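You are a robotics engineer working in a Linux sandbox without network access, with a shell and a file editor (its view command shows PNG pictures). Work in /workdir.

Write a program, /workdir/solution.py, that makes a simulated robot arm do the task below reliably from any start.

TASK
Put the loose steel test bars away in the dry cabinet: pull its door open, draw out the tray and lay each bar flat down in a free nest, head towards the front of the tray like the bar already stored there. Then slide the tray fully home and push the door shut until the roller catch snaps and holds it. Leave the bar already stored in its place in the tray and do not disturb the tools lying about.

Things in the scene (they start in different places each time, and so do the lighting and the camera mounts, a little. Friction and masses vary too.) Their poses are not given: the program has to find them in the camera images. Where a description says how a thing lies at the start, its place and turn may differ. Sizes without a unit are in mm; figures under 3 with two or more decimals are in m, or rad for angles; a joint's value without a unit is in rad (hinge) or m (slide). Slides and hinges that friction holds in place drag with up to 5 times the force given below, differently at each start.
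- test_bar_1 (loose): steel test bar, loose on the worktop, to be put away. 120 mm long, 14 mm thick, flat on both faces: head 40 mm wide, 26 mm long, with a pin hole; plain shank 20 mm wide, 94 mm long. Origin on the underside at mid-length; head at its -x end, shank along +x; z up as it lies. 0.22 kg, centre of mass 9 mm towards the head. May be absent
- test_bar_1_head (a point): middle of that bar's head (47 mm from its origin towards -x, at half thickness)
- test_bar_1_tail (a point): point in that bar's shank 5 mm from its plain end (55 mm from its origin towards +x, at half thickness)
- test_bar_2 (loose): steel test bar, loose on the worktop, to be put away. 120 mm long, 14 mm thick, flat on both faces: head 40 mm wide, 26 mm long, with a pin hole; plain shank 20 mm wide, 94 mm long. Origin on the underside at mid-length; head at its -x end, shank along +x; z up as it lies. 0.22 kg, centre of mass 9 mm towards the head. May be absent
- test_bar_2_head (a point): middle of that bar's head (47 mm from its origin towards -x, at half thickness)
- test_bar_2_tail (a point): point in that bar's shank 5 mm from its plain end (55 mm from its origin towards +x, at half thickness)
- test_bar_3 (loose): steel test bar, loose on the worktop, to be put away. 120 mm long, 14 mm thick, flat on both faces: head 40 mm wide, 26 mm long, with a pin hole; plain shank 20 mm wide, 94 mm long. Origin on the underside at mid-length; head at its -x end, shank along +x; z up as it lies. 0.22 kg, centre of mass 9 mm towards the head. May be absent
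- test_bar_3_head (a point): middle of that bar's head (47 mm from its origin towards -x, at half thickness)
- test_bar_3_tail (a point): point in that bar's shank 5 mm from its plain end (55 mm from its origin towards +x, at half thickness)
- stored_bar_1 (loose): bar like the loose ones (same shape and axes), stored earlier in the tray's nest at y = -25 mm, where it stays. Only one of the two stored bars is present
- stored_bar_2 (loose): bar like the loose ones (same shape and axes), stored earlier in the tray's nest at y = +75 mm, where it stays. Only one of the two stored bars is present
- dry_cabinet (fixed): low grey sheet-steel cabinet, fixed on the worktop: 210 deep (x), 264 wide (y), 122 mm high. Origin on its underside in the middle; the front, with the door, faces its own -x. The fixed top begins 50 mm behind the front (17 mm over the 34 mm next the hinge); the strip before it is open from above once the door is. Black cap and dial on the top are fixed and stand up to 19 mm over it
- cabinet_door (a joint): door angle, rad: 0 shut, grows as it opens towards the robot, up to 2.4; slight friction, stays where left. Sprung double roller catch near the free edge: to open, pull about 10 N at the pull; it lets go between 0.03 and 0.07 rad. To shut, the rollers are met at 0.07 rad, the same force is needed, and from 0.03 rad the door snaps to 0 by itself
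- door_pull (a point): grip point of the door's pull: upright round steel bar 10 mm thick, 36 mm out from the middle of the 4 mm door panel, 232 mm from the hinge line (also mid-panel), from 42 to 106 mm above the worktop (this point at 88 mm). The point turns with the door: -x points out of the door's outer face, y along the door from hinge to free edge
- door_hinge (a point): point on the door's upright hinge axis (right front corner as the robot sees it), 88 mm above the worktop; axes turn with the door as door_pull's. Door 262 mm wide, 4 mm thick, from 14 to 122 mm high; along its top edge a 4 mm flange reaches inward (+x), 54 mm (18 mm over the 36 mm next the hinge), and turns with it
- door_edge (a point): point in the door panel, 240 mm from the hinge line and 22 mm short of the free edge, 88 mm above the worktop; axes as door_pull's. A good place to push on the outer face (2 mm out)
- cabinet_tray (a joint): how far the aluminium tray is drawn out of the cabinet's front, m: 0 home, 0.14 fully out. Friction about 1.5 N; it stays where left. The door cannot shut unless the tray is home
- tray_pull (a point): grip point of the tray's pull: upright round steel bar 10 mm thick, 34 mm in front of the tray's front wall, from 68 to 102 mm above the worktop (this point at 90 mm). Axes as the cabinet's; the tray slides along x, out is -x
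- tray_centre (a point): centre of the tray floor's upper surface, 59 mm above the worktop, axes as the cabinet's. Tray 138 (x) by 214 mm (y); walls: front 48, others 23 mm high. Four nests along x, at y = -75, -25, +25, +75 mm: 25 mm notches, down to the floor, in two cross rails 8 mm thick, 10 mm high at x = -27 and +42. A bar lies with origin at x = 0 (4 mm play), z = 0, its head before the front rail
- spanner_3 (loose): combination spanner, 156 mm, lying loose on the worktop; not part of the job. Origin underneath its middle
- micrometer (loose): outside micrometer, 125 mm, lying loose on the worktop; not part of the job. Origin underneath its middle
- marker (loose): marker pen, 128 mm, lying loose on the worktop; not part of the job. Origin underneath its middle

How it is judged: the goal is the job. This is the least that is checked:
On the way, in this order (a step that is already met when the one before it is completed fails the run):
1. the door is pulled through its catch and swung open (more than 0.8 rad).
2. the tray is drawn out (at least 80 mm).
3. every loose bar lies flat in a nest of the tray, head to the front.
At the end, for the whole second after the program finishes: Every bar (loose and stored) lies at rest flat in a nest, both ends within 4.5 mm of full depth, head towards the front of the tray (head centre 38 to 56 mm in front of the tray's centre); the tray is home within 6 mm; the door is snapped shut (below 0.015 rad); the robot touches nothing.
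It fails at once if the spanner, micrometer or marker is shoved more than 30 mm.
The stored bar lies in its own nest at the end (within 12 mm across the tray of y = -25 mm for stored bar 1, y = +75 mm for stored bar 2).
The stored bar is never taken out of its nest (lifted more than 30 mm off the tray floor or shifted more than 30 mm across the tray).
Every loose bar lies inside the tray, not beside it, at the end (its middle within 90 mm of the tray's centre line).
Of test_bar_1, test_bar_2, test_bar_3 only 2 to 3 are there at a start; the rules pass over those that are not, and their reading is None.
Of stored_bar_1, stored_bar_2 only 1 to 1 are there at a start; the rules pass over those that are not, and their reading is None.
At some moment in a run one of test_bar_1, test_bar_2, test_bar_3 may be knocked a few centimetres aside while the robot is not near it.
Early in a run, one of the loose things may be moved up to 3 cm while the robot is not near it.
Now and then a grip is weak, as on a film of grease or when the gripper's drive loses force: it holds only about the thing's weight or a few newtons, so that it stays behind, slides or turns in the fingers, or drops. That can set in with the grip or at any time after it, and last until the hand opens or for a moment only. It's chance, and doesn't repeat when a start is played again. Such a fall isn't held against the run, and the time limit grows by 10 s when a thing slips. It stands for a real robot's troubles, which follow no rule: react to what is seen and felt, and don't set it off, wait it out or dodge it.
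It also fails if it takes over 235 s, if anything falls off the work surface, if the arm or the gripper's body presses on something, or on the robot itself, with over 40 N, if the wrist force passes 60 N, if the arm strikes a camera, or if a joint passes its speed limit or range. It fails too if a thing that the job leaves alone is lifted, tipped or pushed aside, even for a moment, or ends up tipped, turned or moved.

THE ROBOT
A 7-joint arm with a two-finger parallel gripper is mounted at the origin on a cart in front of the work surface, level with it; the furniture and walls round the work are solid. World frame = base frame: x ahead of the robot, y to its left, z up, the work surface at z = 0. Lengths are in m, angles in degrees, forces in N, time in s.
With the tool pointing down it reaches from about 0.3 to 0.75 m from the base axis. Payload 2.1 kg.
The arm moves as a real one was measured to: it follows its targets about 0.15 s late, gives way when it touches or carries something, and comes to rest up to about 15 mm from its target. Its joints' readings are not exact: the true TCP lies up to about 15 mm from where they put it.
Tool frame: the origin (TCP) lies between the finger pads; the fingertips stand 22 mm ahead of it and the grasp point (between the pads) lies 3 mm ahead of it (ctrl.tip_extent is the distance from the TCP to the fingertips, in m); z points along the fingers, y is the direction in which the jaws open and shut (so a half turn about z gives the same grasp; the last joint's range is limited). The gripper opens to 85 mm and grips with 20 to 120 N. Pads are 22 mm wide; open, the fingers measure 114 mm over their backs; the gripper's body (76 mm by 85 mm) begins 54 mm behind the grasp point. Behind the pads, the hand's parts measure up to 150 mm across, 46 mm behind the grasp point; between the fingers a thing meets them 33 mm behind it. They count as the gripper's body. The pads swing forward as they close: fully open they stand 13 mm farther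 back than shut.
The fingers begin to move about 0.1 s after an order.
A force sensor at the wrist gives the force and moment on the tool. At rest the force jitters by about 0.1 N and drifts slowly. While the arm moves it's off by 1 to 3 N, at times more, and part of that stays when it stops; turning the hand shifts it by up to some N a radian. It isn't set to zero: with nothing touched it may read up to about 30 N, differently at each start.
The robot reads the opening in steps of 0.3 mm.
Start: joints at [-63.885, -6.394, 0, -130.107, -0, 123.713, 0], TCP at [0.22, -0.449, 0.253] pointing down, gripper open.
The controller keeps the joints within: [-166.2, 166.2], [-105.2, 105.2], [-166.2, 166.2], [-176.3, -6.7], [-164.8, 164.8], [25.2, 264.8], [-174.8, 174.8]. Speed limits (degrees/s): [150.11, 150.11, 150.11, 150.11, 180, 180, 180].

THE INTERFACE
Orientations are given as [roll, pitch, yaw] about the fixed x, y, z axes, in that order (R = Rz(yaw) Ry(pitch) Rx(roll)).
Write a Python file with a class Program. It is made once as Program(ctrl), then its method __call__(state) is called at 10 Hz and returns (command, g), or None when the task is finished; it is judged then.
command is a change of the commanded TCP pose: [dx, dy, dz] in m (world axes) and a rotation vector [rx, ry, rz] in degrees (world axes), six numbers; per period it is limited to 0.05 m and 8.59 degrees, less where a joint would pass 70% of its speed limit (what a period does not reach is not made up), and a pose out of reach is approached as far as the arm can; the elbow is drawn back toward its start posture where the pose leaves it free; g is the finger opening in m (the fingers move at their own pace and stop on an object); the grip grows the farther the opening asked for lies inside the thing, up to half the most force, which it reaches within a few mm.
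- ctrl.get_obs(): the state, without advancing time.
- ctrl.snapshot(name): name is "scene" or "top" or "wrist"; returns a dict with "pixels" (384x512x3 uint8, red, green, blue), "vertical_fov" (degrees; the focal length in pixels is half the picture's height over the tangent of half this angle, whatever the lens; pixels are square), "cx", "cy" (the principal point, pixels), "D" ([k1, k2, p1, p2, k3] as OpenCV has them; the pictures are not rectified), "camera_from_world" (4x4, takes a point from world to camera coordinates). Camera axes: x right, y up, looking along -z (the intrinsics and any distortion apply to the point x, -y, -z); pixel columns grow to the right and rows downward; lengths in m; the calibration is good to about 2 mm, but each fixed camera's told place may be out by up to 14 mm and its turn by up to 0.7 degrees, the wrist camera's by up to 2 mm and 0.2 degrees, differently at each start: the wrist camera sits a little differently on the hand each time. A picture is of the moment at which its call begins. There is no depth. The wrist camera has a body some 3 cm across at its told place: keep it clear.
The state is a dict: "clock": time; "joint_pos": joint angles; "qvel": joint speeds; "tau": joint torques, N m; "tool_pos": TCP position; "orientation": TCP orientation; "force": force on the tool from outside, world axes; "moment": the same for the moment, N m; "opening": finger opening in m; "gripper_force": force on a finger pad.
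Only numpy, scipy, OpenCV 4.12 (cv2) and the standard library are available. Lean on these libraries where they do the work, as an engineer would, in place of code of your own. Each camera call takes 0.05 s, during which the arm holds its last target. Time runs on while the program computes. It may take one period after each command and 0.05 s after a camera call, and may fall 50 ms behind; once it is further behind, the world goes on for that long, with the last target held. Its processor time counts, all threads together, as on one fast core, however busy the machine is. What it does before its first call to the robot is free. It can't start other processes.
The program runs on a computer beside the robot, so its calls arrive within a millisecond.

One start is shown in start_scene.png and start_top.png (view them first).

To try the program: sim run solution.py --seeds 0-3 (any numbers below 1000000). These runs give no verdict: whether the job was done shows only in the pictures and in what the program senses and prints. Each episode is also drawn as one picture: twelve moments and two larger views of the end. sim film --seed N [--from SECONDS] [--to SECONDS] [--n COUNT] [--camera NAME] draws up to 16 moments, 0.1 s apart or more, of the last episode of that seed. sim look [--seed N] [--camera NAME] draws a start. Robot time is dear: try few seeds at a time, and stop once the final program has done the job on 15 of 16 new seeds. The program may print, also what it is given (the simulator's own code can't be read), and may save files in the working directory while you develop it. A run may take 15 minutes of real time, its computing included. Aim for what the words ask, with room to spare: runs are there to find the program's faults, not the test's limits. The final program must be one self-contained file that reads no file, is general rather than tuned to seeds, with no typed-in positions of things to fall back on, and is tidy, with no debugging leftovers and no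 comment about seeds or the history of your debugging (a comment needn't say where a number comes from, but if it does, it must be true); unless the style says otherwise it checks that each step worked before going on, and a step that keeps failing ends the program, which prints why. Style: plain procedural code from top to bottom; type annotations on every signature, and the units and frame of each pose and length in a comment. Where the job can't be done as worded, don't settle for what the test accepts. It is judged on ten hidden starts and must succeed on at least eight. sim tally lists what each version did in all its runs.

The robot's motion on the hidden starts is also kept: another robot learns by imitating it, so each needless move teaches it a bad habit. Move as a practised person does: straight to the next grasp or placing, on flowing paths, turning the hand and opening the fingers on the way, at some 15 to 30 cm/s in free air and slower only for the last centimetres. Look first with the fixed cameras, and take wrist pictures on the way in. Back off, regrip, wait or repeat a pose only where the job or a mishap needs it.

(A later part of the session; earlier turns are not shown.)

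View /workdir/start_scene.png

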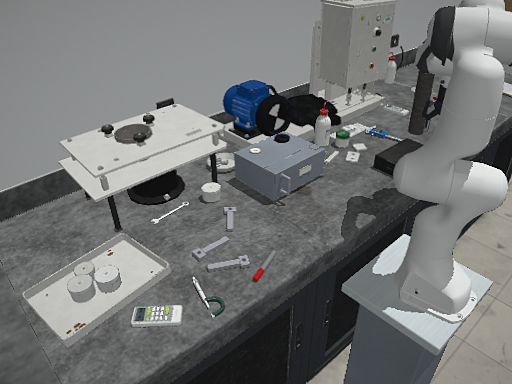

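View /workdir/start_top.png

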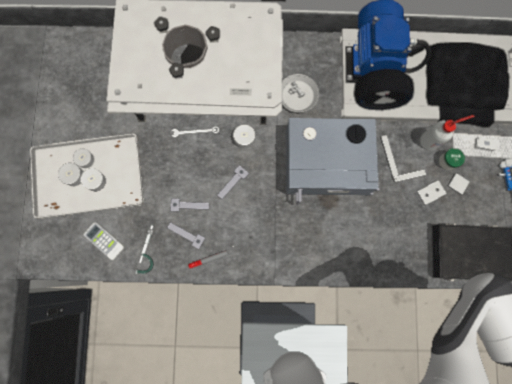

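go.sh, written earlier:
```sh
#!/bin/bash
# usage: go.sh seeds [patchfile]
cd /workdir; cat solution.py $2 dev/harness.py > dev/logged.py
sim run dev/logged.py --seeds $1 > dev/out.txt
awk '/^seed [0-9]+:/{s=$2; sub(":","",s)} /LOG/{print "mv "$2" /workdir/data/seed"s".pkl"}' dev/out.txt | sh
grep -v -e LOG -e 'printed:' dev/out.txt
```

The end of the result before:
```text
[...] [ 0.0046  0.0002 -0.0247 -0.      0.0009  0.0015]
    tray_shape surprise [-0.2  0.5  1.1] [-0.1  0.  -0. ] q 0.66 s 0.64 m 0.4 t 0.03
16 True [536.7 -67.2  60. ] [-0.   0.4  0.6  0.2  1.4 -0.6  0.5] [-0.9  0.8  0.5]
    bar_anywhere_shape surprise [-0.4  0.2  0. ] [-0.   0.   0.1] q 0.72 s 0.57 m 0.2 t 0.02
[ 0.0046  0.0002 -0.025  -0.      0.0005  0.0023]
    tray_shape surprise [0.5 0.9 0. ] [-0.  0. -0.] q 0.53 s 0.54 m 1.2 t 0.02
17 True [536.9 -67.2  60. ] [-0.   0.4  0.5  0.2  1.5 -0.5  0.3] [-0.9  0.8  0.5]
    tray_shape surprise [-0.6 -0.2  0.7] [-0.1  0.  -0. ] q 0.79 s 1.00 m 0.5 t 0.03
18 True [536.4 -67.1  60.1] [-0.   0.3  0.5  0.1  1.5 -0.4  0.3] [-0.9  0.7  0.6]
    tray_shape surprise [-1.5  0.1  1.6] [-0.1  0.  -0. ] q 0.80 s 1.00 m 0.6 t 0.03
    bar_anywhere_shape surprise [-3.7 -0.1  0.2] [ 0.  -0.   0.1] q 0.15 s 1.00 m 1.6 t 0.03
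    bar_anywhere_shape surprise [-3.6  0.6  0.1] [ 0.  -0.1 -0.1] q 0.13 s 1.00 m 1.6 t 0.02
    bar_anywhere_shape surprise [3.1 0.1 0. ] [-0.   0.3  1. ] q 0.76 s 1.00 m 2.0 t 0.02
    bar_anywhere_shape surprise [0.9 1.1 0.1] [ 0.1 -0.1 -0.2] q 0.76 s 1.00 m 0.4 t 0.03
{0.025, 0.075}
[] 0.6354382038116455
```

```bash
cd /workdir/dev; ./go.sh 0; python3 show.py 0 f; cp $(ls -t ../pics/film*_0.png | head -1) ../m.png
```

View /workdir/m.png

```text
seed 0: stopped at 112.22 s: the program stopped with an error, or used up its computing time (112.22 s, 3.32 s of it while the program computed)
  peaks (forces smoothed over 0.04 s; joint_speed as a share of its limit): {'wrist_N': 13.93, 'joint_speed': 0.57}
    Traceback (most recent call last):
      File "/workdir/dev/logged.py", line 1254, in __call__
        r=_P.__call__(s,st)
      File "/workdir/dev/logged.py", line 1231, in __call__
        return next(self.moves, None)
      File "/workdir/dev/logged.py", line 1213, in do_job
        yield from stow_bars(arm, bench)
      File "/workdir/dev/logged.py", line 1106, in stow_bars
        elif (yield from lay_in_nest(arm, bench, held, nest)):
              ^^^^^^^^^^^^^^^^^^^^^^^^^^^^^^^^^^^^^^^^^^^^^^
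      File "/workdir/dev/logged.py", line 1000, in lay_in_nest
        if not (yield from travel(arm, route, [0.18, CRUISE, CRUISE], lost)):
                ^^^^^^^^^^^^^^^^^^^^^^^^^^^^^^^^^^^^^^^^^^^^^^^^^^^^^^^^^^^
      File "/workdir/dev/logged.py", line 543, in travel
        if watch and watch():
                     ~~~~~^^
      File "/workdir/dev/logged.py", line 982, in lost
        picture, lifted_at = wrist_picture(arm), hand[2]
                             ~~~~~~~~~~~~~^^^^^
      File "/workdir/dev/logged.py", line 632, in wrist_picture
        return make_view(arm.ctrl.snapshot("wrist"))
                         ~~~~~~~~~~~~~~~~~^^^^^^^^^
      File "/workdir/dev/logged.py", line 1242, in snapshot
        st=s.c.get_obs();a=s.c.snapshot(n);s.n+=1;s.t=st['clock'];s.put('s',dict(a,state=st,name=n));return a
                                                                  ~~~~~^^^^^^^^^^^^^^^^^^^^^^^^^^^^^
      File "/workdir/dev/logged.py", line 1240, in put
        def put(s,k,v): _pk.dump((k,v),s.f)
                        ~~~~~~~~^^^^^^^^^^^
    OSError: [Errno 27] File too large
    25.7 a bar is not where it should be
    35.7 a bar is not where it should be
    49.3 a bar is not where it should be
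    57.8 a bar is not where it should be
    73.1 a bar is not where it should be
    85.0 a bar is not where it should be
    96.7 a bar is not where it should be
    104.7 the bar came down on something
seed 0 drawn, picture: /workdir/pics/film_21_0.png
1 run
1 0.1 lid         669.5  -89.9   -0.0    0.0    0.0   -9.2 | d  -0.5   0.1  -0.0 q 0.84 s 1.00 32ms
2 2.1 door        540.3 -213.9    2.5   -0.9   -0.9   -8.1 | d  -0.6 -11.5   2.5 q 0.69 s 0.85 107ms
3 2.4 door        532.8 -209.0    0.7   -0.4   -0.0   -9.1 | d  -0.0  -1.5   0.8 q 0.64 s 0.92 43ms
4 2.8 door        534.3 -204.5    0.2   -0.2   -0.1   -9.2 | d   0.3  -0.7   0.3 q 0.62 s 0.85 43ms
5 3.1 door        535.2 -202.8   -0.1   -0.1   -0.2   -9.1 | d   0.8  -0.9   0.1 q 0.68 s 0.63 48ms
6 9.7 tray_front  673.8  -89.3   59.5   -0.0    0.1   -9.2 | d  -1.4   0.5   0.5 q 0.53 s 0.55 31ms
7 10.0 tray_front  674.3  -89.7   58.9   -0.0    0.2   -9.2 | d   0.1  -0.4  -0.1 q 0.66 s 0.92 59ms
8 10.4 tray_front  675.0  -89.1   58.8   -0.1    0.1   -9.2 | d   0.6   0.1  -0.2 q 0.68 s 0.73 19ms
10 14.8 bar         494.5  113.4   -2.2    0.0   -0.0  200.5 | d  -1.0  -3.3  -2.2 q 0.85 s 1.00 31ms
11 15.1 bar         494.4  113.1   -1.7    0.0   -0.0  200.5 | d  -0.0  -0.3  -1.7 q 0.88 s 1.00 28ms
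12 15.5 bar         493.9  113.0   -2.1   -0.0   -0.0  200.5 | d  -0.5  -0.5  -2.1 q 0.87 s 1.00 27ms
13 15.8 bar         493.5  113.1   -2.2    0.0   -0.0  200.5 | d  -0.8  -0.5  -2.2 q 0.88 s 1.00 24ms
14 16.2 bar         493.2  113.3   -1.7    0.0   -0.0  200.5 | d  -1.0  -0.4  -1.6 q 0.86 s 1.00 27ms
15 16.5 bar         493.7  113.5   -0.4   -0.0   -0.1  200.5 | d  -0.1  -0.2  -0.2 q 0.82 s 1.00 15ms
16 16.9 bar         494.0  113.8   -0.0   -0.0   -0.1  200.6 | d   0.2  -0.0   0.1 q 0.79 s 1.00 12ms
17 18.3 bar_anywhe    6.0    1.3  -25.8   -0.0   -0.1   -0.2 | d  -0.5   1.3  -0.5 q 0.64 s 0.59 32ms
18 20.2 tray        536.8  -67.5   60.7    0.0    0.0   -9.1 | d  -1.0  -0.2   1.7 q 0.74 s 0.66 47ms
18 20.2 bar_anywhe    5.7    1.3  -25.1   -0.0   -0.1   -0.4 | d  -0.3   0.1   0.8 q 0.66 s 0.58 28ms
19 20.5 tray        536.7  -67.3   60.1    0.0   -0.0   -9.1 | d  -0.4   0.2   0.8 q 0.66 s 0.60 40ms
19 20.5 bar_anywhe    5.6    1.1  -24.9    0.0   -0.1   -0.5 | d  -0.1  -0.2   0.2 q 0.68 s 0.58 27ms
20 20.9 tray        536.9  -67.3   59.8    0.0   -0.0   -9.1 | d  -0.1   0.2   0.3 q 0.56 s 0.53 40ms
20 20.9 bar_anywhe    5.4    1.0  -24.1    0.0   -0.2   -0.6 | d  -0.2  -0.1   0.8 q 0.69 s 0.58 27ms
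21 27.0 bar         495.0  113.4   -0.0    0.0   -0.0  204.1 | d  -2.3  -0.8  -0.0 q 0.89 s 1.00 28ms
21 27.0 bar         537.1    4.5    0.0    0.0   -0.0  350.5 | d   3.8  -5.6   0.0 q 0.32 s 1.00 35ms
21 27.0 bar         556.9    5.0    0.0   -0.0   -0.0  167.3 | d  -0.4  -1.1   0.0 q 0.24 s 1.00 36ms
21 27.0 bar         584.1    0.5   -0.0   -0.0   -0.0  170.9 | d  -1.1  -1.6  -0.0 q 0.30 s 1.00 31ms
21 27.0 bar_anywhe  469.4   46.6   76.4    0.4   -1.6  258.9 | d  -3.8  10.7   7.4 q 0.28 s 1.00 44ms
21 27.0 bar_anywhe  501.3    8.6   69.5   -2.4   -2.6   39.5 | d   3.6  -3.2   0.5 q 0.30 s 1.00 43ms
21 27.0 bar_anywhe  546.0   37.4   84.2    3.5   -2.2  170.0 | d   5.8 -12.2  15.2 q 0.45 s 1.00 44ms
21 27.0 bar_anywhe  495.5   59.2   57.8    1.6   -2.0   94.9 | d  -7.8  11.8 -11.2 q 0.30 s 1.00 47ms
21 27.0 bar_anywhe  463.3  -14.4   68.5    0.4    0.6  279.5 | d  -1.7   1.0  -0.5 q 0.17 s 0.92 43ms
21 27.0 bar_anywhe  547.0    5.4   58.7   -5.4   -2.2   -7.3 | d  -3.9 -10.1 -10.3 q 0.68 s 1.00 47ms
21 27.0 bar_anywhe  532.0   38.0   78.8    0.1    0.2   -9.2 | d   9.5  -2.3   9.8 q 0.47 s 1.00 35ms
21 27.0 bar_anywhe  548.2   34.5   76.0    2.0   -0.3   -9.0 | d   2.0  -2.0   7.0 q 0.52 s 1.00 36ms
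21 27.0 bar_anywhe  487.4  -50.2   70.0   -0.1   -0.0  260.9 | d  -0.9  -2.8   1.0 q 0.35 s 1.00 43ms
21 27.0 bar_anywhe  571.0   31.2   76.3    2.9   -4.7   -6.3 | d   1.1  -1.5   7.3 q 0.47 s 0.98 40ms
21 27.0 bar_anywhe  502.3  -16.4   56.2    2.5   -2.5  261.4 | d   7.0  11.9 -12.8 q 0.34 s 1.00 47ms
21 27.0 bar_anywhe  506.5   -9.5   69.0    1.8    0.1  243.1 | d   0.1   0.3  -0.0 q 0.18 s 1.00 48ms
22 27.6 bar_anywhe  547.0    4.4   57.2   -7.0   -2.0   -7.8 | d  -0.0  -1.0  -1.5 q 0.75 s 1.00 39ms
23 28.0 bar_anywhe  547.0    4.9   57.2   -7.6   -1.9   -7.8 | d  -0.1  -0.3  -0.4 q 0.75 s 1.00 28ms
24 28.3 bar_anywhe  547.0    4.9   57.1   -8.0   -1.8   -7.8 | d  -0.0  -0.2  -0.4 q 0.72 s 1.00 31ms
25 28.9 bar_anywhe  547.5    5.2   58.0   -8.0   -1.6   -7.8 | d   0.4   0.1   0.6 q 0.61 s 0.87 19ms
26 29.6 bar_anywhe  548.1    6.6   58.4   -7.3   -1.3   -8.0 | d   0.8   1.4   0.6 q 0.68 s 0.80 27ms
27 30.0 bar_anywhe  548.1    5.8   58.1   -7.4   -0.8   -8.3 | d   0.3   0.3  -0.4 q 0.74 s 0.98 15ms
28 30.3 bar_anywhe  548.3    5.9   58.0   -7.1   -0.6   -8.4 | d   0.4   0.3  -0.6 q 0.58 s 1.00 32ms
29 31.9 bar_anywhe    5.2    0.1  -24.8   -0.0    0.1    0.0 | d   1.3   0.1   0.2 q 0.73 s 0.57 27ms
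30 32.4 tray        536.7  -68.1   60.3    0.0    0.1   -9.0 | d  -0.9  -0.0   1.3 q 0.73 s 0.69 31ms
30 32.4 bar_anywhe    5.1    0.2  -24.0   -0.0    0.1    0.0 | d  -0.1   0.1   0.8 q 0.81 s 0.57 36ms
31 32.8 tray        536.8  -68.1   59.7    0.0   -0.0   -9.0 | d  -0.3  -0.1   0.4 q 0.63 s 0.54 47ms
31 32.8 bar_anywhe    5.1    0.3  -23.8   -0.0    0.1    0.0 | d  -0.0   0.1   0.2 q 0.80 s 0.57 28ms
32 37.0 tray        535.9  -68.2   60.6   -0.1    0.1   -9.0 | d  -1.7  -0.1   1.6 q 0.79 s 1.00 44ms
32 37.0 bar_anywhe  519.1 -141.0   59.0   -0.0   -0.0   -9.0 | d  -3.2   0.8  -0.2 q 0.18 s 1.00 31ms
32 37.0 bar_anywhe  526.8  -92.9   59.4    0.0   -0.0   -9.0 | d  -3.4  -0.5   0.1 q 0.14 s 1.00 28ms
32 37.0 bar_anywhe  541.6  -40.3   59.9   -0.0    0.1   -9.6 | d   3.6   2.8   0.7 q 0.15 s 1.00 31ms
32 37.0 bar_anywhe  548.8    6.2   59.3    0.1   -0.1   -8.7 | d   2.9  -0.1   0.1 q 0.76 s 1.00 28ms
32 37.0 bar         494.4  114.2   -0.0    0.0   -0.0  203.9 | d  -1.7   2.4  -0.0 q 0.70 s 0.82 32ms
32 37.0 bar         536.6   -6.0   -0.0    0.0    0.0  352.1 | d   0.5  -1.7  -0.0 q 0.32 s 1.00 27ms
32 37.0 bar         548.4   19.5    0.0    0.0   -0.0  352.0 | d   0.3  -0.3   0.0 q 0.39 s 1.00 32ms
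32 37.0 bar         619.4   -7.8   -0.0    0.0   -0.0  261.1 | d  -0.7  -3.6  -0.0 q 0.39 s 1.00 32ms
32 37.0 bar_anywhe  626.8  -26.6   72.3   -8.0    0.5   80.4 | d   4.1   6.3   3.3 q 0.54 s 0.94 39ms
32 37.0 bar_anywhe  579.7  -56.9   86.1    1.4   -0.2   81.2 | d   7.4  12.6  17.1 q 0.47 s 1.00 43ms
32 37.0 bar_anywhe  623.7  -51.1   70.1    5.8    5.5  263.9 | d   4.8   5.6   1.1 q 0.51 s 0.95 39ms
32 37.0 bar_anywhe  572.6 -117.1   79.6    1.4   -0.3   81.6 | d   7.2  -4.1  10.6 q 0.48 s 1.00 39ms
32 37.0 bar_anywhe  632.2    4.4   70.0   -4.9    0.5   80.6 | d   3.9   1.7   1.0 q 0.54 s 0.93 43ms
32 37.0 bar_anywhe  588.6   27.9   50.9   -3.0   -4.1  174.3 | d  -5.2 -12.6 -18.1 q 0.44 s 1.00 40ms
32 37.0 bar_anywhe  548.8    9.1   61.5   14.5    2.2   -7.9 | d   0.2  -2.1  -7.5 q 0.82 s 1.00 40ms
32 37.0 bar_anywhe  564.1  -38.5   65.3   -0.2    2.6  263.0 | d   7.2   0.2  -3.7 q 0.34 s 1.00 43ms
32 37.0 bar_anywhe  543.2  -18.2   84.6   -1.0   -2.1   -8.9 | d   2.9  -2.4  15.6 q 0.39 s 1.00 39ms
32 37.0 bar_anywhe  556.8  -74.3   70.1   -0.1    0.3  242.7 | d   1.5   0.6   1.1 q 0.19 s 1.00 44ms
32 37.0 bar_anywhe  487.2  -32.5   63.9    0.3   -2.5  251.3 | d  -2.0  -0.5  -5.1 q 0.31 s 1.00 39ms
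32 37.0 bar_anywhe  510.3 -165.3   62.8    0.2    0.7   -9.1 | d  13.5  -2.5  -6.2 q 0.33 s 1.00 44ms
33 38.6 bar         494.6  114.5   -0.9   -0.0   -0.0  204.0 | d   0.2   0.3  -0.9 q 0.75 s 0.83 27ms
34 39.0 bar         494.8  114.2   -1.1    0.0   -0.0  204.2 | d   0.1  -0.2  -1.1 q 0.91 s 1.00 19ms
35 39.3 bar         494.9  114.2   -1.0    0.0   -0.0  204.2 | d   0.1  -0.1  -1.0 q 0.89 s 1.00 28ms
36 39.7 bar         495.1  114.1   -0.9   -0.0   -0.1  204.2 | d   0.1  -0.2  -0.8 q 0.89 s 1.00 15ms
37 40.0 bar         495.4  113.9   -0.8   -0.0   -0.1  204.2 | d   0.1  -0.3  -0.7 q 0.89 s 1.00 27ms
38 40.4 bar         495.6  113.9   -0.6   -0.0   -0.1  204.2 | d   0.1  -0.2  -0.5 q 0.79 s 1.00 23ms
39 42.0 bar_anywhe    7.0    0.1  -25.3   -0.0   -0.1    0.0 | d  -0.1   0.1  -0.4 q 0.81 s 0.57 35ms
40 43.9 tray        536.7  -67.9   60.5    0.0    0.0   -9.1 | d   0.2  -0.0   1.5 q 0.70 s 0.66 31ms
40 43.9 bar_anywhe    6.7    0.0  -24.7    0.0   -0.0    0.1 | d  -0.4  -0.0   0.6 q 0.77 s 0.56 19ms
41 44.2 tray        536.7  -68.1   59.9    0.0   -0.0   -9.1 | d  -0.3  -0.1   0.6 q 0.61 s 0.60 28ms
41 44.2 bar_anywhe    6.6    0.1  -24.4    0.0   -0.0    0.1 | d  -0.1   0.1   0.3 q 0.79 s 0.57 19ms
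42 44.6 tray        536.8  -68.0   59.9    0.0   -0.0   -9.1 | d  -0.1   0.0   0.5 q 0.59 s 0.53 27ms
42 44.6 bar_anywhe    6.5    0.2  -24.2    0.0   -0.1    0.2 | d  -0.0   0.1   0.2 q 0.79 s 0.57 20ms
43 50.6 bar         495.2  114.0   -0.0    0.0   -0.0  204.3 | d   0.3  -0.7  -0.0 q 0.91 s 1.00 32ms
43 50.6 bar         557.3    3.7    0.0   -0.0   -0.0  169.3 | d  -1.6  -3.0   0.0 q 0.23 s 1.00 35ms
43 50.6 bar         584.6    0.3   -0.0   -0.0   -0.0  171.5 | d  -2.3   1.7  -0.0 q 0.30 s 1.00 31ms
43 50.6 bar         546.8    5.6   -0.0    0.0    0.0  352.3 | d  11.9  -1.1  -0.0 q 0.30 s 1.00 31ms
43 50.6 bar_anywhe  481.7   27.2   59.5   13.6   -2.5   80.4 | d   9.8  -8.3  -9.5 q 0.26 s 1.00 48ms
43 50.6 bar_anywhe  550.2    5.2   60.3   -6.0   -2.4   -6.4 | d  -3.5  -9.2  -8.7 q 0.68 s 1.00 48ms
43 50.6 bar_anywhe  494.7    7.7   81.1    2.3    2.5   49.8 | d  -6.3  -7.0  12.1 q 0.27 s 1.00 43ms
43 50.6 bar_anywhe  541.0   37.6   79.2   -6.8   -6.5  168.3 | d  -1.9 -11.0  10.2 q 0.45 s 1.00 44ms
43 50.6 bar_anywhe  481.8  -15.6   68.1    0.5   -0.6   58.7 | d  -2.3  -0.6  -0.9 q 0.26 s 1.00 44ms
43 50.6 bar_anywhe  454.0  -33.4   56.2   -1.0   -1.8   84.1 | d -13.3  11.3 -12.8 q 0.30 s 1.00 39ms
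43 50.6 bar_anywhe  527.1   34.0   63.9  -11.3    1.3   -9.2 | d   2.0  -5.2  -5.1 q 0.50 s 1.00 44ms
43 50.6 bar_anywhe  556.6   34.4   78.4    3.5    2.5   -9.8 | d   7.7  -1.0   9.4 q 0.56 s 1.00 48ms
43 50.6 bar_anywhe  573.9   32.6   80.2    3.5   -5.0   -5.9 | d   1.4   0.9  11.2 q 0.49 s 0.97 43ms
43 50.6 bar_anywhe  487.5  -54.2   67.3    1.5   -0.9  261.3 | d   1.7   1.6  -1.7 q 0.34 s 1.00 43ms
43 50.6 bar_anywhe  503.0  -16.0   55.7    1.5   -1.9  261.7 | d   4.9  13.4 -13.3 q 0.38 s 1.00 44ms
43 50.6 bar_anywhe  482.1   -4.3   66.9   -2.9   -7.8   78.8 | d  -0.6  -5.7  -2.1 q 0.36 s 1.00 43ms
44 51.2 bar_anywhe  541.7   37.3   80.4   -7.1   -7.0  168.8 | d   0.7  -0.3   1.2 q 0.49 s 1.00 32ms
45 51.6 bar_anywhe  541.6   37.7   80.3   -7.2   -7.2  168.6 | d   0.1   0.4   0.1 q 0.48 s 1.00 31ms
46 51.9 bar_anywhe  541.6   39.2   80.0   -7.1   -6.9  168.6 | d   0.0   1.6  -0.2 q 0.42 s 1.00 32ms
47 52.3 bar_anywhe  542.2   39.9   79.7   -7.4   -6.2  168.8 | d   0.6   2.4  -0.5 q 0.31 s 0.92 28ms
48 53.3 bar_anywhe  541.9   35.9   79.8   -6.8   -6.5  169.0 | d   0.3  -1.7  -0.4 q 0.46 s 0.82 32ms
49 54.3 bar_anywhe  541.9   38.3   80.3   -7.4   -7.0  168.8 | d   0.3   0.7   0.1 q 0.23 s 0.76 32ms
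50 54.6 bar_anywhe  541.6   38.9   80.6   -7.3   -7.3  168.7 | d  -0.0   1.4   0.4 q 0.10 s 1.00 27ms
51 55.0 bar_anywhe  540.6   35.4   77.5   -8.1   -5.5  169.2 | d  -1.0  -2.1  -2.7 q 0.13 s 1.00 24ms
52 55.3 bar_anywhe  540.8   35.9   77.2   -8.1   -5.5  169.2 | d  -0.8  -1.6  -3.0 q 0.14 s 0.99 19ms
53 55.7 bar_anywhe  541.5   37.2   80.0   -7.0   -7.5  168.5 | d  -0.1  -0.3  -0.2 q 0.14 s 0.86 19ms
54 56.0 bar_anywhe  540.8   36.6   78.6   -7.8   -7.1  168.6 | d  -0.8  -1.0  -1.6 q 0.22 s 0.85 32ms
55 56.4 bar_anywhe  542.3   37.9   81.0   -6.8   -7.7  168.5 | d   0.7   0.3   0.8 q 0.20 s 1.00 23ms
56 60.8 tray        536.1  -68.2   60.6   -0.1    0.1   -9.1 | d  -0.3  -0.4   1.6 q 0.79 s 1.00 35ms
56 60.8 bar_anywhe  519.4 -141.1   59.1   -0.0    0.0   -8.9 | d  -3.1   0.7  -0.1 q 0.18 s 1.00 24ms
56 60.8 bar_anywhe  527.6  -90.1   59.1   -0.0   -0.0   -9.0 | d  -2.7   2.4  -0.1 q 0.14 s 1.00 23ms
56 60.8 bar_anywhe  542.1  -40.3   59.7   -0.1    0.2  -10.1 | d   3.9   2.7   0.5 q 0.16 s 1.00 24ms
56 60.8 bar_anywhe  549.1    6.2   59.5    0.1   -0.2   -8.8 | d   3.0  -0.2   0.2 q 0.75 s 1.00 23ms
56 60.8 bar         494.0  114.1   -0.0    0.0   -0.0  204.0 | d  -0.9   2.6  -0.0 q 0.69 s 0.89 24ms
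56 60.8 bar         536.9   -4.8   -0.0    0.0    0.0  351.3 | d  -2.0  -0.3  -0.0 q 0.37 s 1.00 27ms
56 60.8 bar         548.3   20.6    0.0    0.0    0.0  351.4 | d   1.4  -2.9   0.0 q 0.35 s 1.00 23ms
56 60.8 bar         577.8  -61.5    0.0   -0.0    0.0  262.8 | d   2.9  -1.0   0.0 q 0.25 s 1.00 27ms
56 60.8 bar_anywhe  622.5  -37.2   72.5    3.8   -0.5   81.8 | d  -0.3  -4.2   3.5 q 0.55 s 0.95 32ms
56 60.8 bar_anywhe  624.1  -57.3   67.3    6.3    5.4  263.7 | d   5.0  -0.6  -1.7 q 0.51 s 0.95 36ms
56 60.8 bar_anywhe  632.5   -4.0   67.2   -6.9    0.4   80.8 | d   4.0  -6.7  -1.8 q 0.52 s 0.93 36ms
56 60.8 bar_anywhe  580.3  -72.7   77.5    4.3   -0.1   81.6 | d   7.9  -3.2   8.5 q 0.44 s 1.00 32ms
56 60.8 bar_anywhe  572.9 -117.9   79.2    2.2   -1.3   81.9 | d   7.4  -5.0  10.2 q 0.46 s 1.00 36ms
56 60.8 bar_anywhe  508.7 -185.6   75.6   -0.1   -0.1   -9.0 | d  -9.4  -3.2   6.6 q 0.38 s 1.00 35ms
56 60.8 bar_anywhe  548.9    6.3   61.9    4.5    1.9   -8.1 | d   0.0  -4.9  -7.1 q 0.79 s 1.00 31ms
56 60.8 bar_anywhe  542.4  -15.0   69.2   -0.6   -1.4   -9.0 | d   2.5   4.8   0.2 q 0.42 s 1.00 35ms
56 60.8 bar_anywhe  562.8  -39.5   68.6   -2.6    3.5  262.5 | d   1.8  -0.2  -0.4 q 0.29 s 1.00 36ms
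56 60.8 bar_anywhe  566.1  -72.0   72.0    0.9    0.0  252.7 | d   2.8   4.1   3.0 q 0.28 s 1.00 35ms
56 60.8 bar_anywhe  597.7  -30.5   73.1    2.3    4.2   76.6 | d   6.5  -2.6   4.1 q 0.36 s 1.00 31ms
56 60.8 bar_anywhe  486.5  -32.9   66.6   -1.5   -2.0  250.7 | d  -2.9  -0.9  -2.4 q 0.32 s 1.00 39ms
57 62.4 bar         494.1  114.6   -1.1   -0.0   -0.0  204.1 | d   0.1   0.4  -1.1 q 0.77 s 0.83 35ms
58 62.8 bar         494.2  114.3   -1.2    0.0   -0.0  204.2 | d   0.0  -0.1  -1.2 q 0.91 s 1.00 28ms
59 63.1 bar         494.3  114.3   -1.0    0.0   -0.0  204.2 | d   0.0  -0.1  -1.0 q 0.90 s 1.00 19ms
60 63.5 bar         494.4  114.2   -1.0   -0.0   -0.0  204.2 | d  -0.0  -0.2  -1.0 q 0.89 s 1.00 27ms
61 63.8 bar         494.6  114.0   -0.9   -0.0   -0.0  204.2 | d  -0.0  -0.3  -0.8 q 0.89 s 1.00 19ms
62 64.2 bar         494.8  114.0   -0.6   -0.0   -0.1  204.3 | d  -0.0  -0.2  -0.5 q 0.81 s 1.00 24ms
63 65.8 bar_anywhe    7.2   -0.0  -25.4    0.0   -0.0    0.1 | d   0.0  -0.0  -0.3 q 0.85 s 0.57 27ms
64 67.7 tray        536.7  -67.8   60.4   -0.0    0.0   -9.1 | d   0.2   0.1   1.4 q 0.69 s 0.68 43ms
64 67.7 bar_anywhe    6.8    0.0  -24.7   -0.0    0.0    0.3 | d  -0.3   0.1   0.7 q 0.80 s 0.57 31ms
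65 68.0 tray        536.7  -67.9   60.3    0.0   -0.0   -9.0 | d  -0.3   0.0   1.0 q 0.64 s 0.60 36ms
65 68.0 bar_anywhe    6.7    0.1  -24.3   -0.0    0.0    0.3 | d  -0.1   0.1   0.3 q 0.77 s 0.57 39ms
66 68.4 tray        536.8  -67.8   60.4    0.0   -0.0   -9.0 | d  -0.2   0.0   0.9 q 0.60 s 0.53 27ms
66 68.4 bar_anywhe    6.7    0.2  -24.3   -0.0    0.0    0.3 | d  -0.0   0.1   0.1 q 0.78 s 0.57 15ms
67 74.4 bar         494.6  114.3   -0.0    0.0   -0.0  204.5 | d   0.5  -0.5  -0.0 q 0.90 s 1.00 32ms
67 74.4 bar         557.8    5.2    0.0   -0.0   -0.0  167.4 | d  -0.3  -1.6   0.0 q 0.23 s 1.00 31ms
67 74.4 bar         535.3    7.4   -0.0    0.0    0.0  352.2 | d   1.2  -3.3  -0.0 q 0.29 s 1.00 32ms
67 74.4 bar         584.7    0.4   -0.0    0.0   -0.0  171.5 | d  -1.4   1.7  -0.0 q 0.29 s 1.00 31ms
67 74.4 bar_anywhe  466.2   22.3   83.3   -1.6   -0.7   83.6 | d  -5.2  -9.3  14.3 q 0.27 s 1.00 48ms
67 74.4 bar_anywhe  550.1    5.3   60.4   -6.2   -2.5   -6.3 | d  -3.6  -9.1  -8.6 q 0.66 s 1.00 43ms
67 74.4 bar_anywhe  501.3    9.7   69.4   -1.8   -4.0   39.9 | d   0.2  -5.0   0.4 q 0.30 s 1.00 43ms
67 74.4 bar_anywhe  544.1   42.7   69.6    1.4   -2.0   33.2 | d   1.8  -1.9   0.6 q 0.29 s 1.00 48ms
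67 74.4 bar_anywhe  454.3  -33.1   55.7    1.7   -1.3   84.7 | d -13.1  11.6 -13.3 q 0.29 s 1.00 43ms
67 74.4 bar_anywhe  459.9  -13.5   75.7   -1.7    1.4   83.6 | d  -8.6  -1.0   6.7 q 0.29 s 0.93 43ms
67 74.4 bar_anywhe  536.9   31.5   60.6   -9.7    1.7   -9.2 | d  11.7  -7.7  -8.4 q 0.51 s 1.00 31ms
67 74.4 bar_anywhe  550.3   33.8   72.8    6.0    0.6   -9.4 | d   1.4  -1.7   3.8 q 0.48 s 1.00 31ms
67 74.4 bar_anywhe  573.9   32.6   79.9    4.3   -5.2   -6.0 | d   1.3   0.9  10.9 q 0.51 s 0.97 27ms
67 74.4 bar_anywhe  487.5  -52.5   68.0    0.1    0.9  260.9 | d   1.0  -0.7  -1.0 q 0.34 s 1.00 28ms
67 74.4 bar_anywhe  502.7  -15.9   56.4    1.5   -3.0  261.8 | d   4.6  13.5 -12.6 q 0.35 s 1.00 27ms
67 74.4 bar_anywhe  482.0   -4.9   68.7   -0.7   -5.7   79.6 | d  -0.7  -6.3  -0.3 q 0.37 s 1.00 23ms
68 75.0 bar         494.7  114.3   -1.4    0.0   -0.0  204.3 | d   0.1   0.0  -1.4 q 0.92 s 1.00 28ms
69 75.4 bar         494.6  114.3   -1.6    0.0   -0.0  204.3 | d  -0.3  -0.0  -1.6 q 0.91 s 1.00 19ms
70 75.8 bar         494.4  114.2   -0.8    0.0   -0.0  204.4 | d  -0.5  -0.2  -0.8 q 0.89 s 1.00 35ms
71 76.1 bar         494.4  114.2   -0.3    0.0   -0.0  204.4 | d  -0.3  -0.1  -0.3 q 0.80 s 1.00 12ms
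72 77.7 bar_anywhe    7.6    0.0  -25.4    0.0   -0.0    0.0 | d   0.0   0.0  -0.3 q 0.81 s 0.55 36ms
73 79.5 tray        536.9  -67.8   60.5   -0.0    0.0   -9.1 | d   0.2   0.0   1.5 q 0.69 s 0.67 47ms
73 79.5 bar_anywhe    7.2    0.0  -24.8    0.0   -0.0    0.1 | d  -0.4  -0.0   0.6 q 0.76 s 0.57 31ms
74 79.8 tray        536.9  -68.0   60.2    0.0   -0.0   -9.1 | d  -0.3  -0.0   0.8 q 0.63 s 0.60 47ms
74 79.8 bar_anywhe    7.1    0.1  -24.6    0.0   -0.0    0.1 | d  -0.1   0.1   0.2 q 0.79 s 0.57 27ms
75 80.2 tray        537.0  -67.9   60.2    0.0   -0.0   -9.0 | d  -0.2   0.0   0.8 q 0.59 s 0.53 40ms
75 80.2 bar_anywhe    7.2    0.2  -24.6    0.0   -0.0    0.2 | d   0.0   0.1  -0.0 q 0.78 s 0.57 31ms
76 86.2 bar         493.9  114.2   -0.0    0.0    0.0  204.5 | d   0.1  -0.7  -0.0 q 0.90 s 1.00 16ms
76 86.2 bar         558.5    8.0   -0.0    0.0   -0.0  163.5 | d   0.7   1.1  -0.0 q 0.24 s 1.00 28ms
76 86.2 bar         543.9    6.2   -0.0    0.0    0.0  352.2 | d  10.0  -4.8  -0.0 q 0.29 s 1.00 23ms
76 86.2 bar         585.0    0.3   -0.0   -0.0   -0.0  171.4 | d  -0.8   1.4  -0.0 q 0.30 s 1.00 24ms
76 86.2 bar_anywhe  466.2   22.2   83.1   -0.6   -0.7   83.8 | d  -5.4  -9.4  14.1 q 0.26 s 1.00 35ms
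76 86.2 bar_anywhe  550.3    5.3   60.3   -6.1   -2.4   -6.5 | d  -3.6  -9.1  -8.7 q 0.68 s 1.00 28ms
76 86.2 bar_anywhe  502.1   10.2   70.6   -0.9   -4.4   39.7 | d   0.8  -4.5   1.6 q 0.29 s 1.00 28ms
76 86.2 bar_anywhe  544.2   41.8   67.9    0.1   -1.6   33.1 | d   1.7  -2.8  -1.1 q 0.29 s 1.00 36ms
76 86.2 bar_anywhe  454.3  -33.4   55.6    0.8   -1.6   84.4 | d -13.3  11.4 -13.4 q 0.31 s 1.00 32ms
76 86.2 bar_anywhe  460.8  -10.4   77.4   -2.2    3.7   84.1 | d  -7.8   2.1   8.4 q 0.31 s 0.93 31ms
76 86.2 bar_anywhe  537.1   31.6   60.7   -9.7    1.9   -9.2 | d  11.7  -7.7  -8.3 q 0.51 s 1.00 36ms
76 86.2 bar_anywhe  537.5   31.6   60.9  -10.0    2.1   -9.4 | d -11.7  -3.9  -8.1 q 0.51 s 1.00 35ms
76 86.2 bar_anywhe  574.3   32.5   79.5    4.6   -5.6   -5.8 | d   1.4   0.8  10.5 q 0.50 s 0.97 39ms
76 86.2 bar_anywhe  487.9  -51.7   70.1   -0.6    0.3  260.9 | d   0.6  -3.8   1.1 q 0.33 s 1.00 28ms
76 86.2 bar_anywhe  503.1  -16.0   55.9    1.4   -3.0  261.7 | d   4.7  13.4 -13.1 q 0.35 s 1.00 40ms
76 86.2 bar_anywhe  481.9   -5.1   68.3   -0.1   -5.4   79.6 | d  -1.0  -6.5  -0.7 q 0.37 s 1.00 35ms
77 86.8 bar         494.0  114.2   -1.2    0.0   -0.0  204.3 | d   0.0  -0.0  -1.2 q 0.91 s 1.00 36ms
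78 87.1 bar         493.8  114.2   -1.4    0.0   -0.0  204.3 | d  -0.3  -0.1  -1.4 q 0.90 s 1.00 32ms
79 87.5 bar         493.7  114.1   -0.7    0.0   -0.0  204.3 | d  -0.4  -0.2  -0.7 q 0.87 s 1.00 19ms
80 87.8 bar         493.7  114.1   -0.4    0.0   -0.0  204.4 | d  -0.2  -0.1  -0.4 q 0.79 s 1.00 16ms
81 89.4 bar_anywhe    7.6    0.0  -25.5    0.0   -0.1    0.0 | d   0.1   0.0  -0.4 q 0.82 s 0.55 36ms
82 91.2 tray        537.0  -67.9   60.5   -0.0    0.0   -9.1 | d   0.2   0.0   1.5 q 0.69 s 0.68 31ms
82 91.2 bar_anywhe    7.2    0.0  -24.9    0.0   -0.0    0.1 | d  -0.4   0.0   0.6 q 0.76 s 0.57 20ms
83 91.6 tray        537.1  -68.1   59.8    0.0   -0.0   -9.1 | d  -0.3  -0.1   0.5 q 0.61 s 0.60 44ms
83 91.6 bar_anywhe    7.2    0.1  -24.6    0.0   -0.0    0.2 | d  -0.1   0.1   0.2 q 0.77 s 0.56 27ms
84 91.9 tray        537.2  -68.1   59.5   -0.0   -0.0   -9.1 | d  -0.0  -0.0   0.2 q 0.58 s 0.53 39ms
84 91.9 bar_anywhe    7.2    0.2  -24.6    0.0   -0.0    0.2 | d   0.0   0.1  -0.0 q 0.78 s 0.57 23ms
85 98.0 bar         493.2  114.1   -0.0    0.0   -0.0  204.5 | d   0.1  -0.7  -0.0 q 0.90 s 1.00 28ms
85 98.0 bar         557.8    3.8    0.0   -0.0   -0.0  169.4 | d   0.7  -3.1   0.0 q 0.23 s 1.00 31ms
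85 98.0 bar         535.8    7.4   -0.0    0.0    0.0  352.2 | d   2.7  -3.4  -0.0 q 0.30 s 1.00 32ms
85 98.0 bar         585.3    0.4   -0.0    0.0   -0.0  171.5 | d  -3.8   1.6  -0.0 q 0.31 s 1.00 31ms
85 98.0 bar_anywhe  485.2   24.5   60.7    0.9   -3.9   79.6 | d  13.5  -7.0  -8.3 q 0.27 s 1.00 39ms
85 98.0 bar_anywhe  550.2    5.1   59.5   -5.6   -2.2   -6.5 | d  -3.8  -9.4  -9.5 q 0.66 s 1.00 44ms
85 98.0 bar_anywhe  502.1   12.2   71.5   -0.6   -2.3   40.0 | d   0.7  -2.5   2.5 q 0.27 s 1.00 47ms
85 98.0 bar_anywhe  545.4   43.1   72.4    0.7   -2.7   32.2 | d   2.8  -1.5   3.4 q 0.30 s 1.00 51ms
85 98.0 bar_anywhe  461.1  -10.3   77.4   -2.3    3.8   84.1 | d  -7.6   2.2   8.4 q 0.32 s 0.93 47ms
85 98.0 bar_anywhe  455.7  -39.2   68.7   -3.1    1.8   84.0 | d -11.9   5.6  -0.3 q 0.31 s 0.93 48ms
85 98.0 bar_anywhe  527.3   34.1   63.6  -10.8    1.6   -9.2 | d   1.7  -5.2  -5.4 q 0.51 s 1.00 51ms
85 98.0 bar_anywhe  556.6   34.4   77.6    4.1    0.8   -9.3 | d   7.4  -1.1   8.6 q 0.56 s 1.00 47ms
85 98.0 bar_anywhe  574.2   32.6   79.9    3.6   -5.3   -5.6 | d   1.2   0.9  10.9 q 0.46 s 0.95 51ms
85 98.0 bar_anywhe  488.3  -45.0   64.1    0.1   -1.7  261.2 | d   0.9   2.8  -4.9 q 0.35 s 1.00 52ms
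85 98.0 bar_anywhe  503.0  -16.7   54.8    0.6   -4.5  261.8 | d   4.6  12.6 -14.2 q 0.37 s 1.00 47ms
85 98.0 bar_anywhe  482.0   -5.1   68.2    0.1   -5.4   79.4 | d  -1.1  -6.5  -0.8 q 0.35 s 1.00 47ms
86 98.5 bar         493.3  114.1   -1.2    0.0   -0.0  204.3 | d   0.0   0.0  -1.2 q 0.91 s 1.00 39ms
87 98.9 bar         493.1  114.1   -1.5    0.0   -0.0  204.3 | d  -0.3  -0.0  -1.5 q 0.91 s 1.00 20ms
88 99.2 bar         492.9  114.0   -0.8    0.0   -0.0  204.3 | d  -0.5  -0.2  -0.7 q 0.86 s 1.00 19ms
89 99.6 bar         493.0  114.0   -0.4    0.0   -0.0  204.4 | d  -0.3  -0.1  -0.3 q 0.80 s 1.00 11ms
90 101.1 bar_anywhe    7.6    0.0  -25.4    0.0   -0.1    0.0 | d   0.1   0.0  -0.3 q 0.82 s 0.55 32ms
91 103.0 tray        537.1  -67.9   60.5   -0.0    0.0   -9.1 | d   0.2   0.0   1.5 q 0.70 s 0.68 39ms
91 103.0 bar_anywhe    7.2    0.1  -24.8    0.0   -0.0    0.1 | d  -0.4   0.0   0.5 q 0.76 s 0.57 27ms
92 103.3 tray        537.1  -68.0   60.2    0.0   -0.0   -9.1 | d  -0.3  -0.0   0.8 q 0.61 s 0.60 47ms
92 103.3 bar_anywhe    7.2    0.1  -24.5    0.0   -0.0    0.2 | d  -0.1   0.1   0.3 q 0.78 s 0.55 32ms
93 103.7 tray        537.3  -68.0   59.8    0.0   -0.0   -9.0 | d  -0.1  -0.0   0.3 q 0.59 s 0.53 31ms
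93 103.7 bar_anywhe    7.1    0.2  -24.5    0.0   -0.0    0.2 | d  -0.0   0.1   0.0 q 0.78 s 0.56 19ms
94 105.3 tray        537.5  -67.9   59.6   -0.0   -0.0   -9.1 | d   0.1   0.1   0.0 q 0.56 s 0.44 31ms
94 105.3 bar_anywhe    4.8    0.7  -28.4   -0.0   -0.4    0.4 | d  -2.4   0.4  -4.0 q 0.58 s 0.61 23ms
95 105.7 tray        537.5  -67.9   59.7   -0.0   -0.0   -9.0 | d   0.0   0.0   0.1 q 0.55 s 0.45 23ms
95 105.7 bar_anywhe    4.7    0.6  -29.8    0.0   -0.3    0.5 | d  -0.0  -0.1  -1.3 q 0.55 s 0.60 32ms
96 107.2 tray        537.7  -67.8   59.6   -0.1   -0.0   -9.0 | d   0.2   0.2   0.6 q 0.53 s 0.49 19ms
96 107.2 bar_anywhe  526.3 -142.0   59.3    0.0    0.2   -9.1 | d   2.1  -0.5   0.1 q 0.71 s 0.85 19ms
96 107.2 bar_anywhe  525.4  -85.5   60.8   -0.0    0.0   -9.4 | d  -6.6   6.7   1.5 q 0.19 s 0.73 23ms
96 107.2 bar_anywhe  544.6  -43.0   59.2   -0.0    0.1   -9.1 | d   4.8  -0.3  -0.0 q 0.18 s 0.73 19ms
98 109.9 bar         589.1  239.4   -1.0   -0.0   -0.0  171.1 | d  -2.6   0.5  -1.0 q 0.86 s 0.83 47ms
99 110.3 bar         588.6  238.9   -0.9   -0.0   -0.1  171.0 | d  -0.7  -0.1  -0.9 q 0.71 s 1.00 32ms
100 110.6 bar         588.3  238.4   -0.4   -0.0   -0.0  171.0 | d  -0.7  -0.4  -0.4 q 0.77 s 1.00 19ms
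errors [-0.    0.34  0.5   0.08  1.43 -0.3   0.35] [-0.0011  0.0004  0.0006  0.004   0.0005 -0.0002]
```

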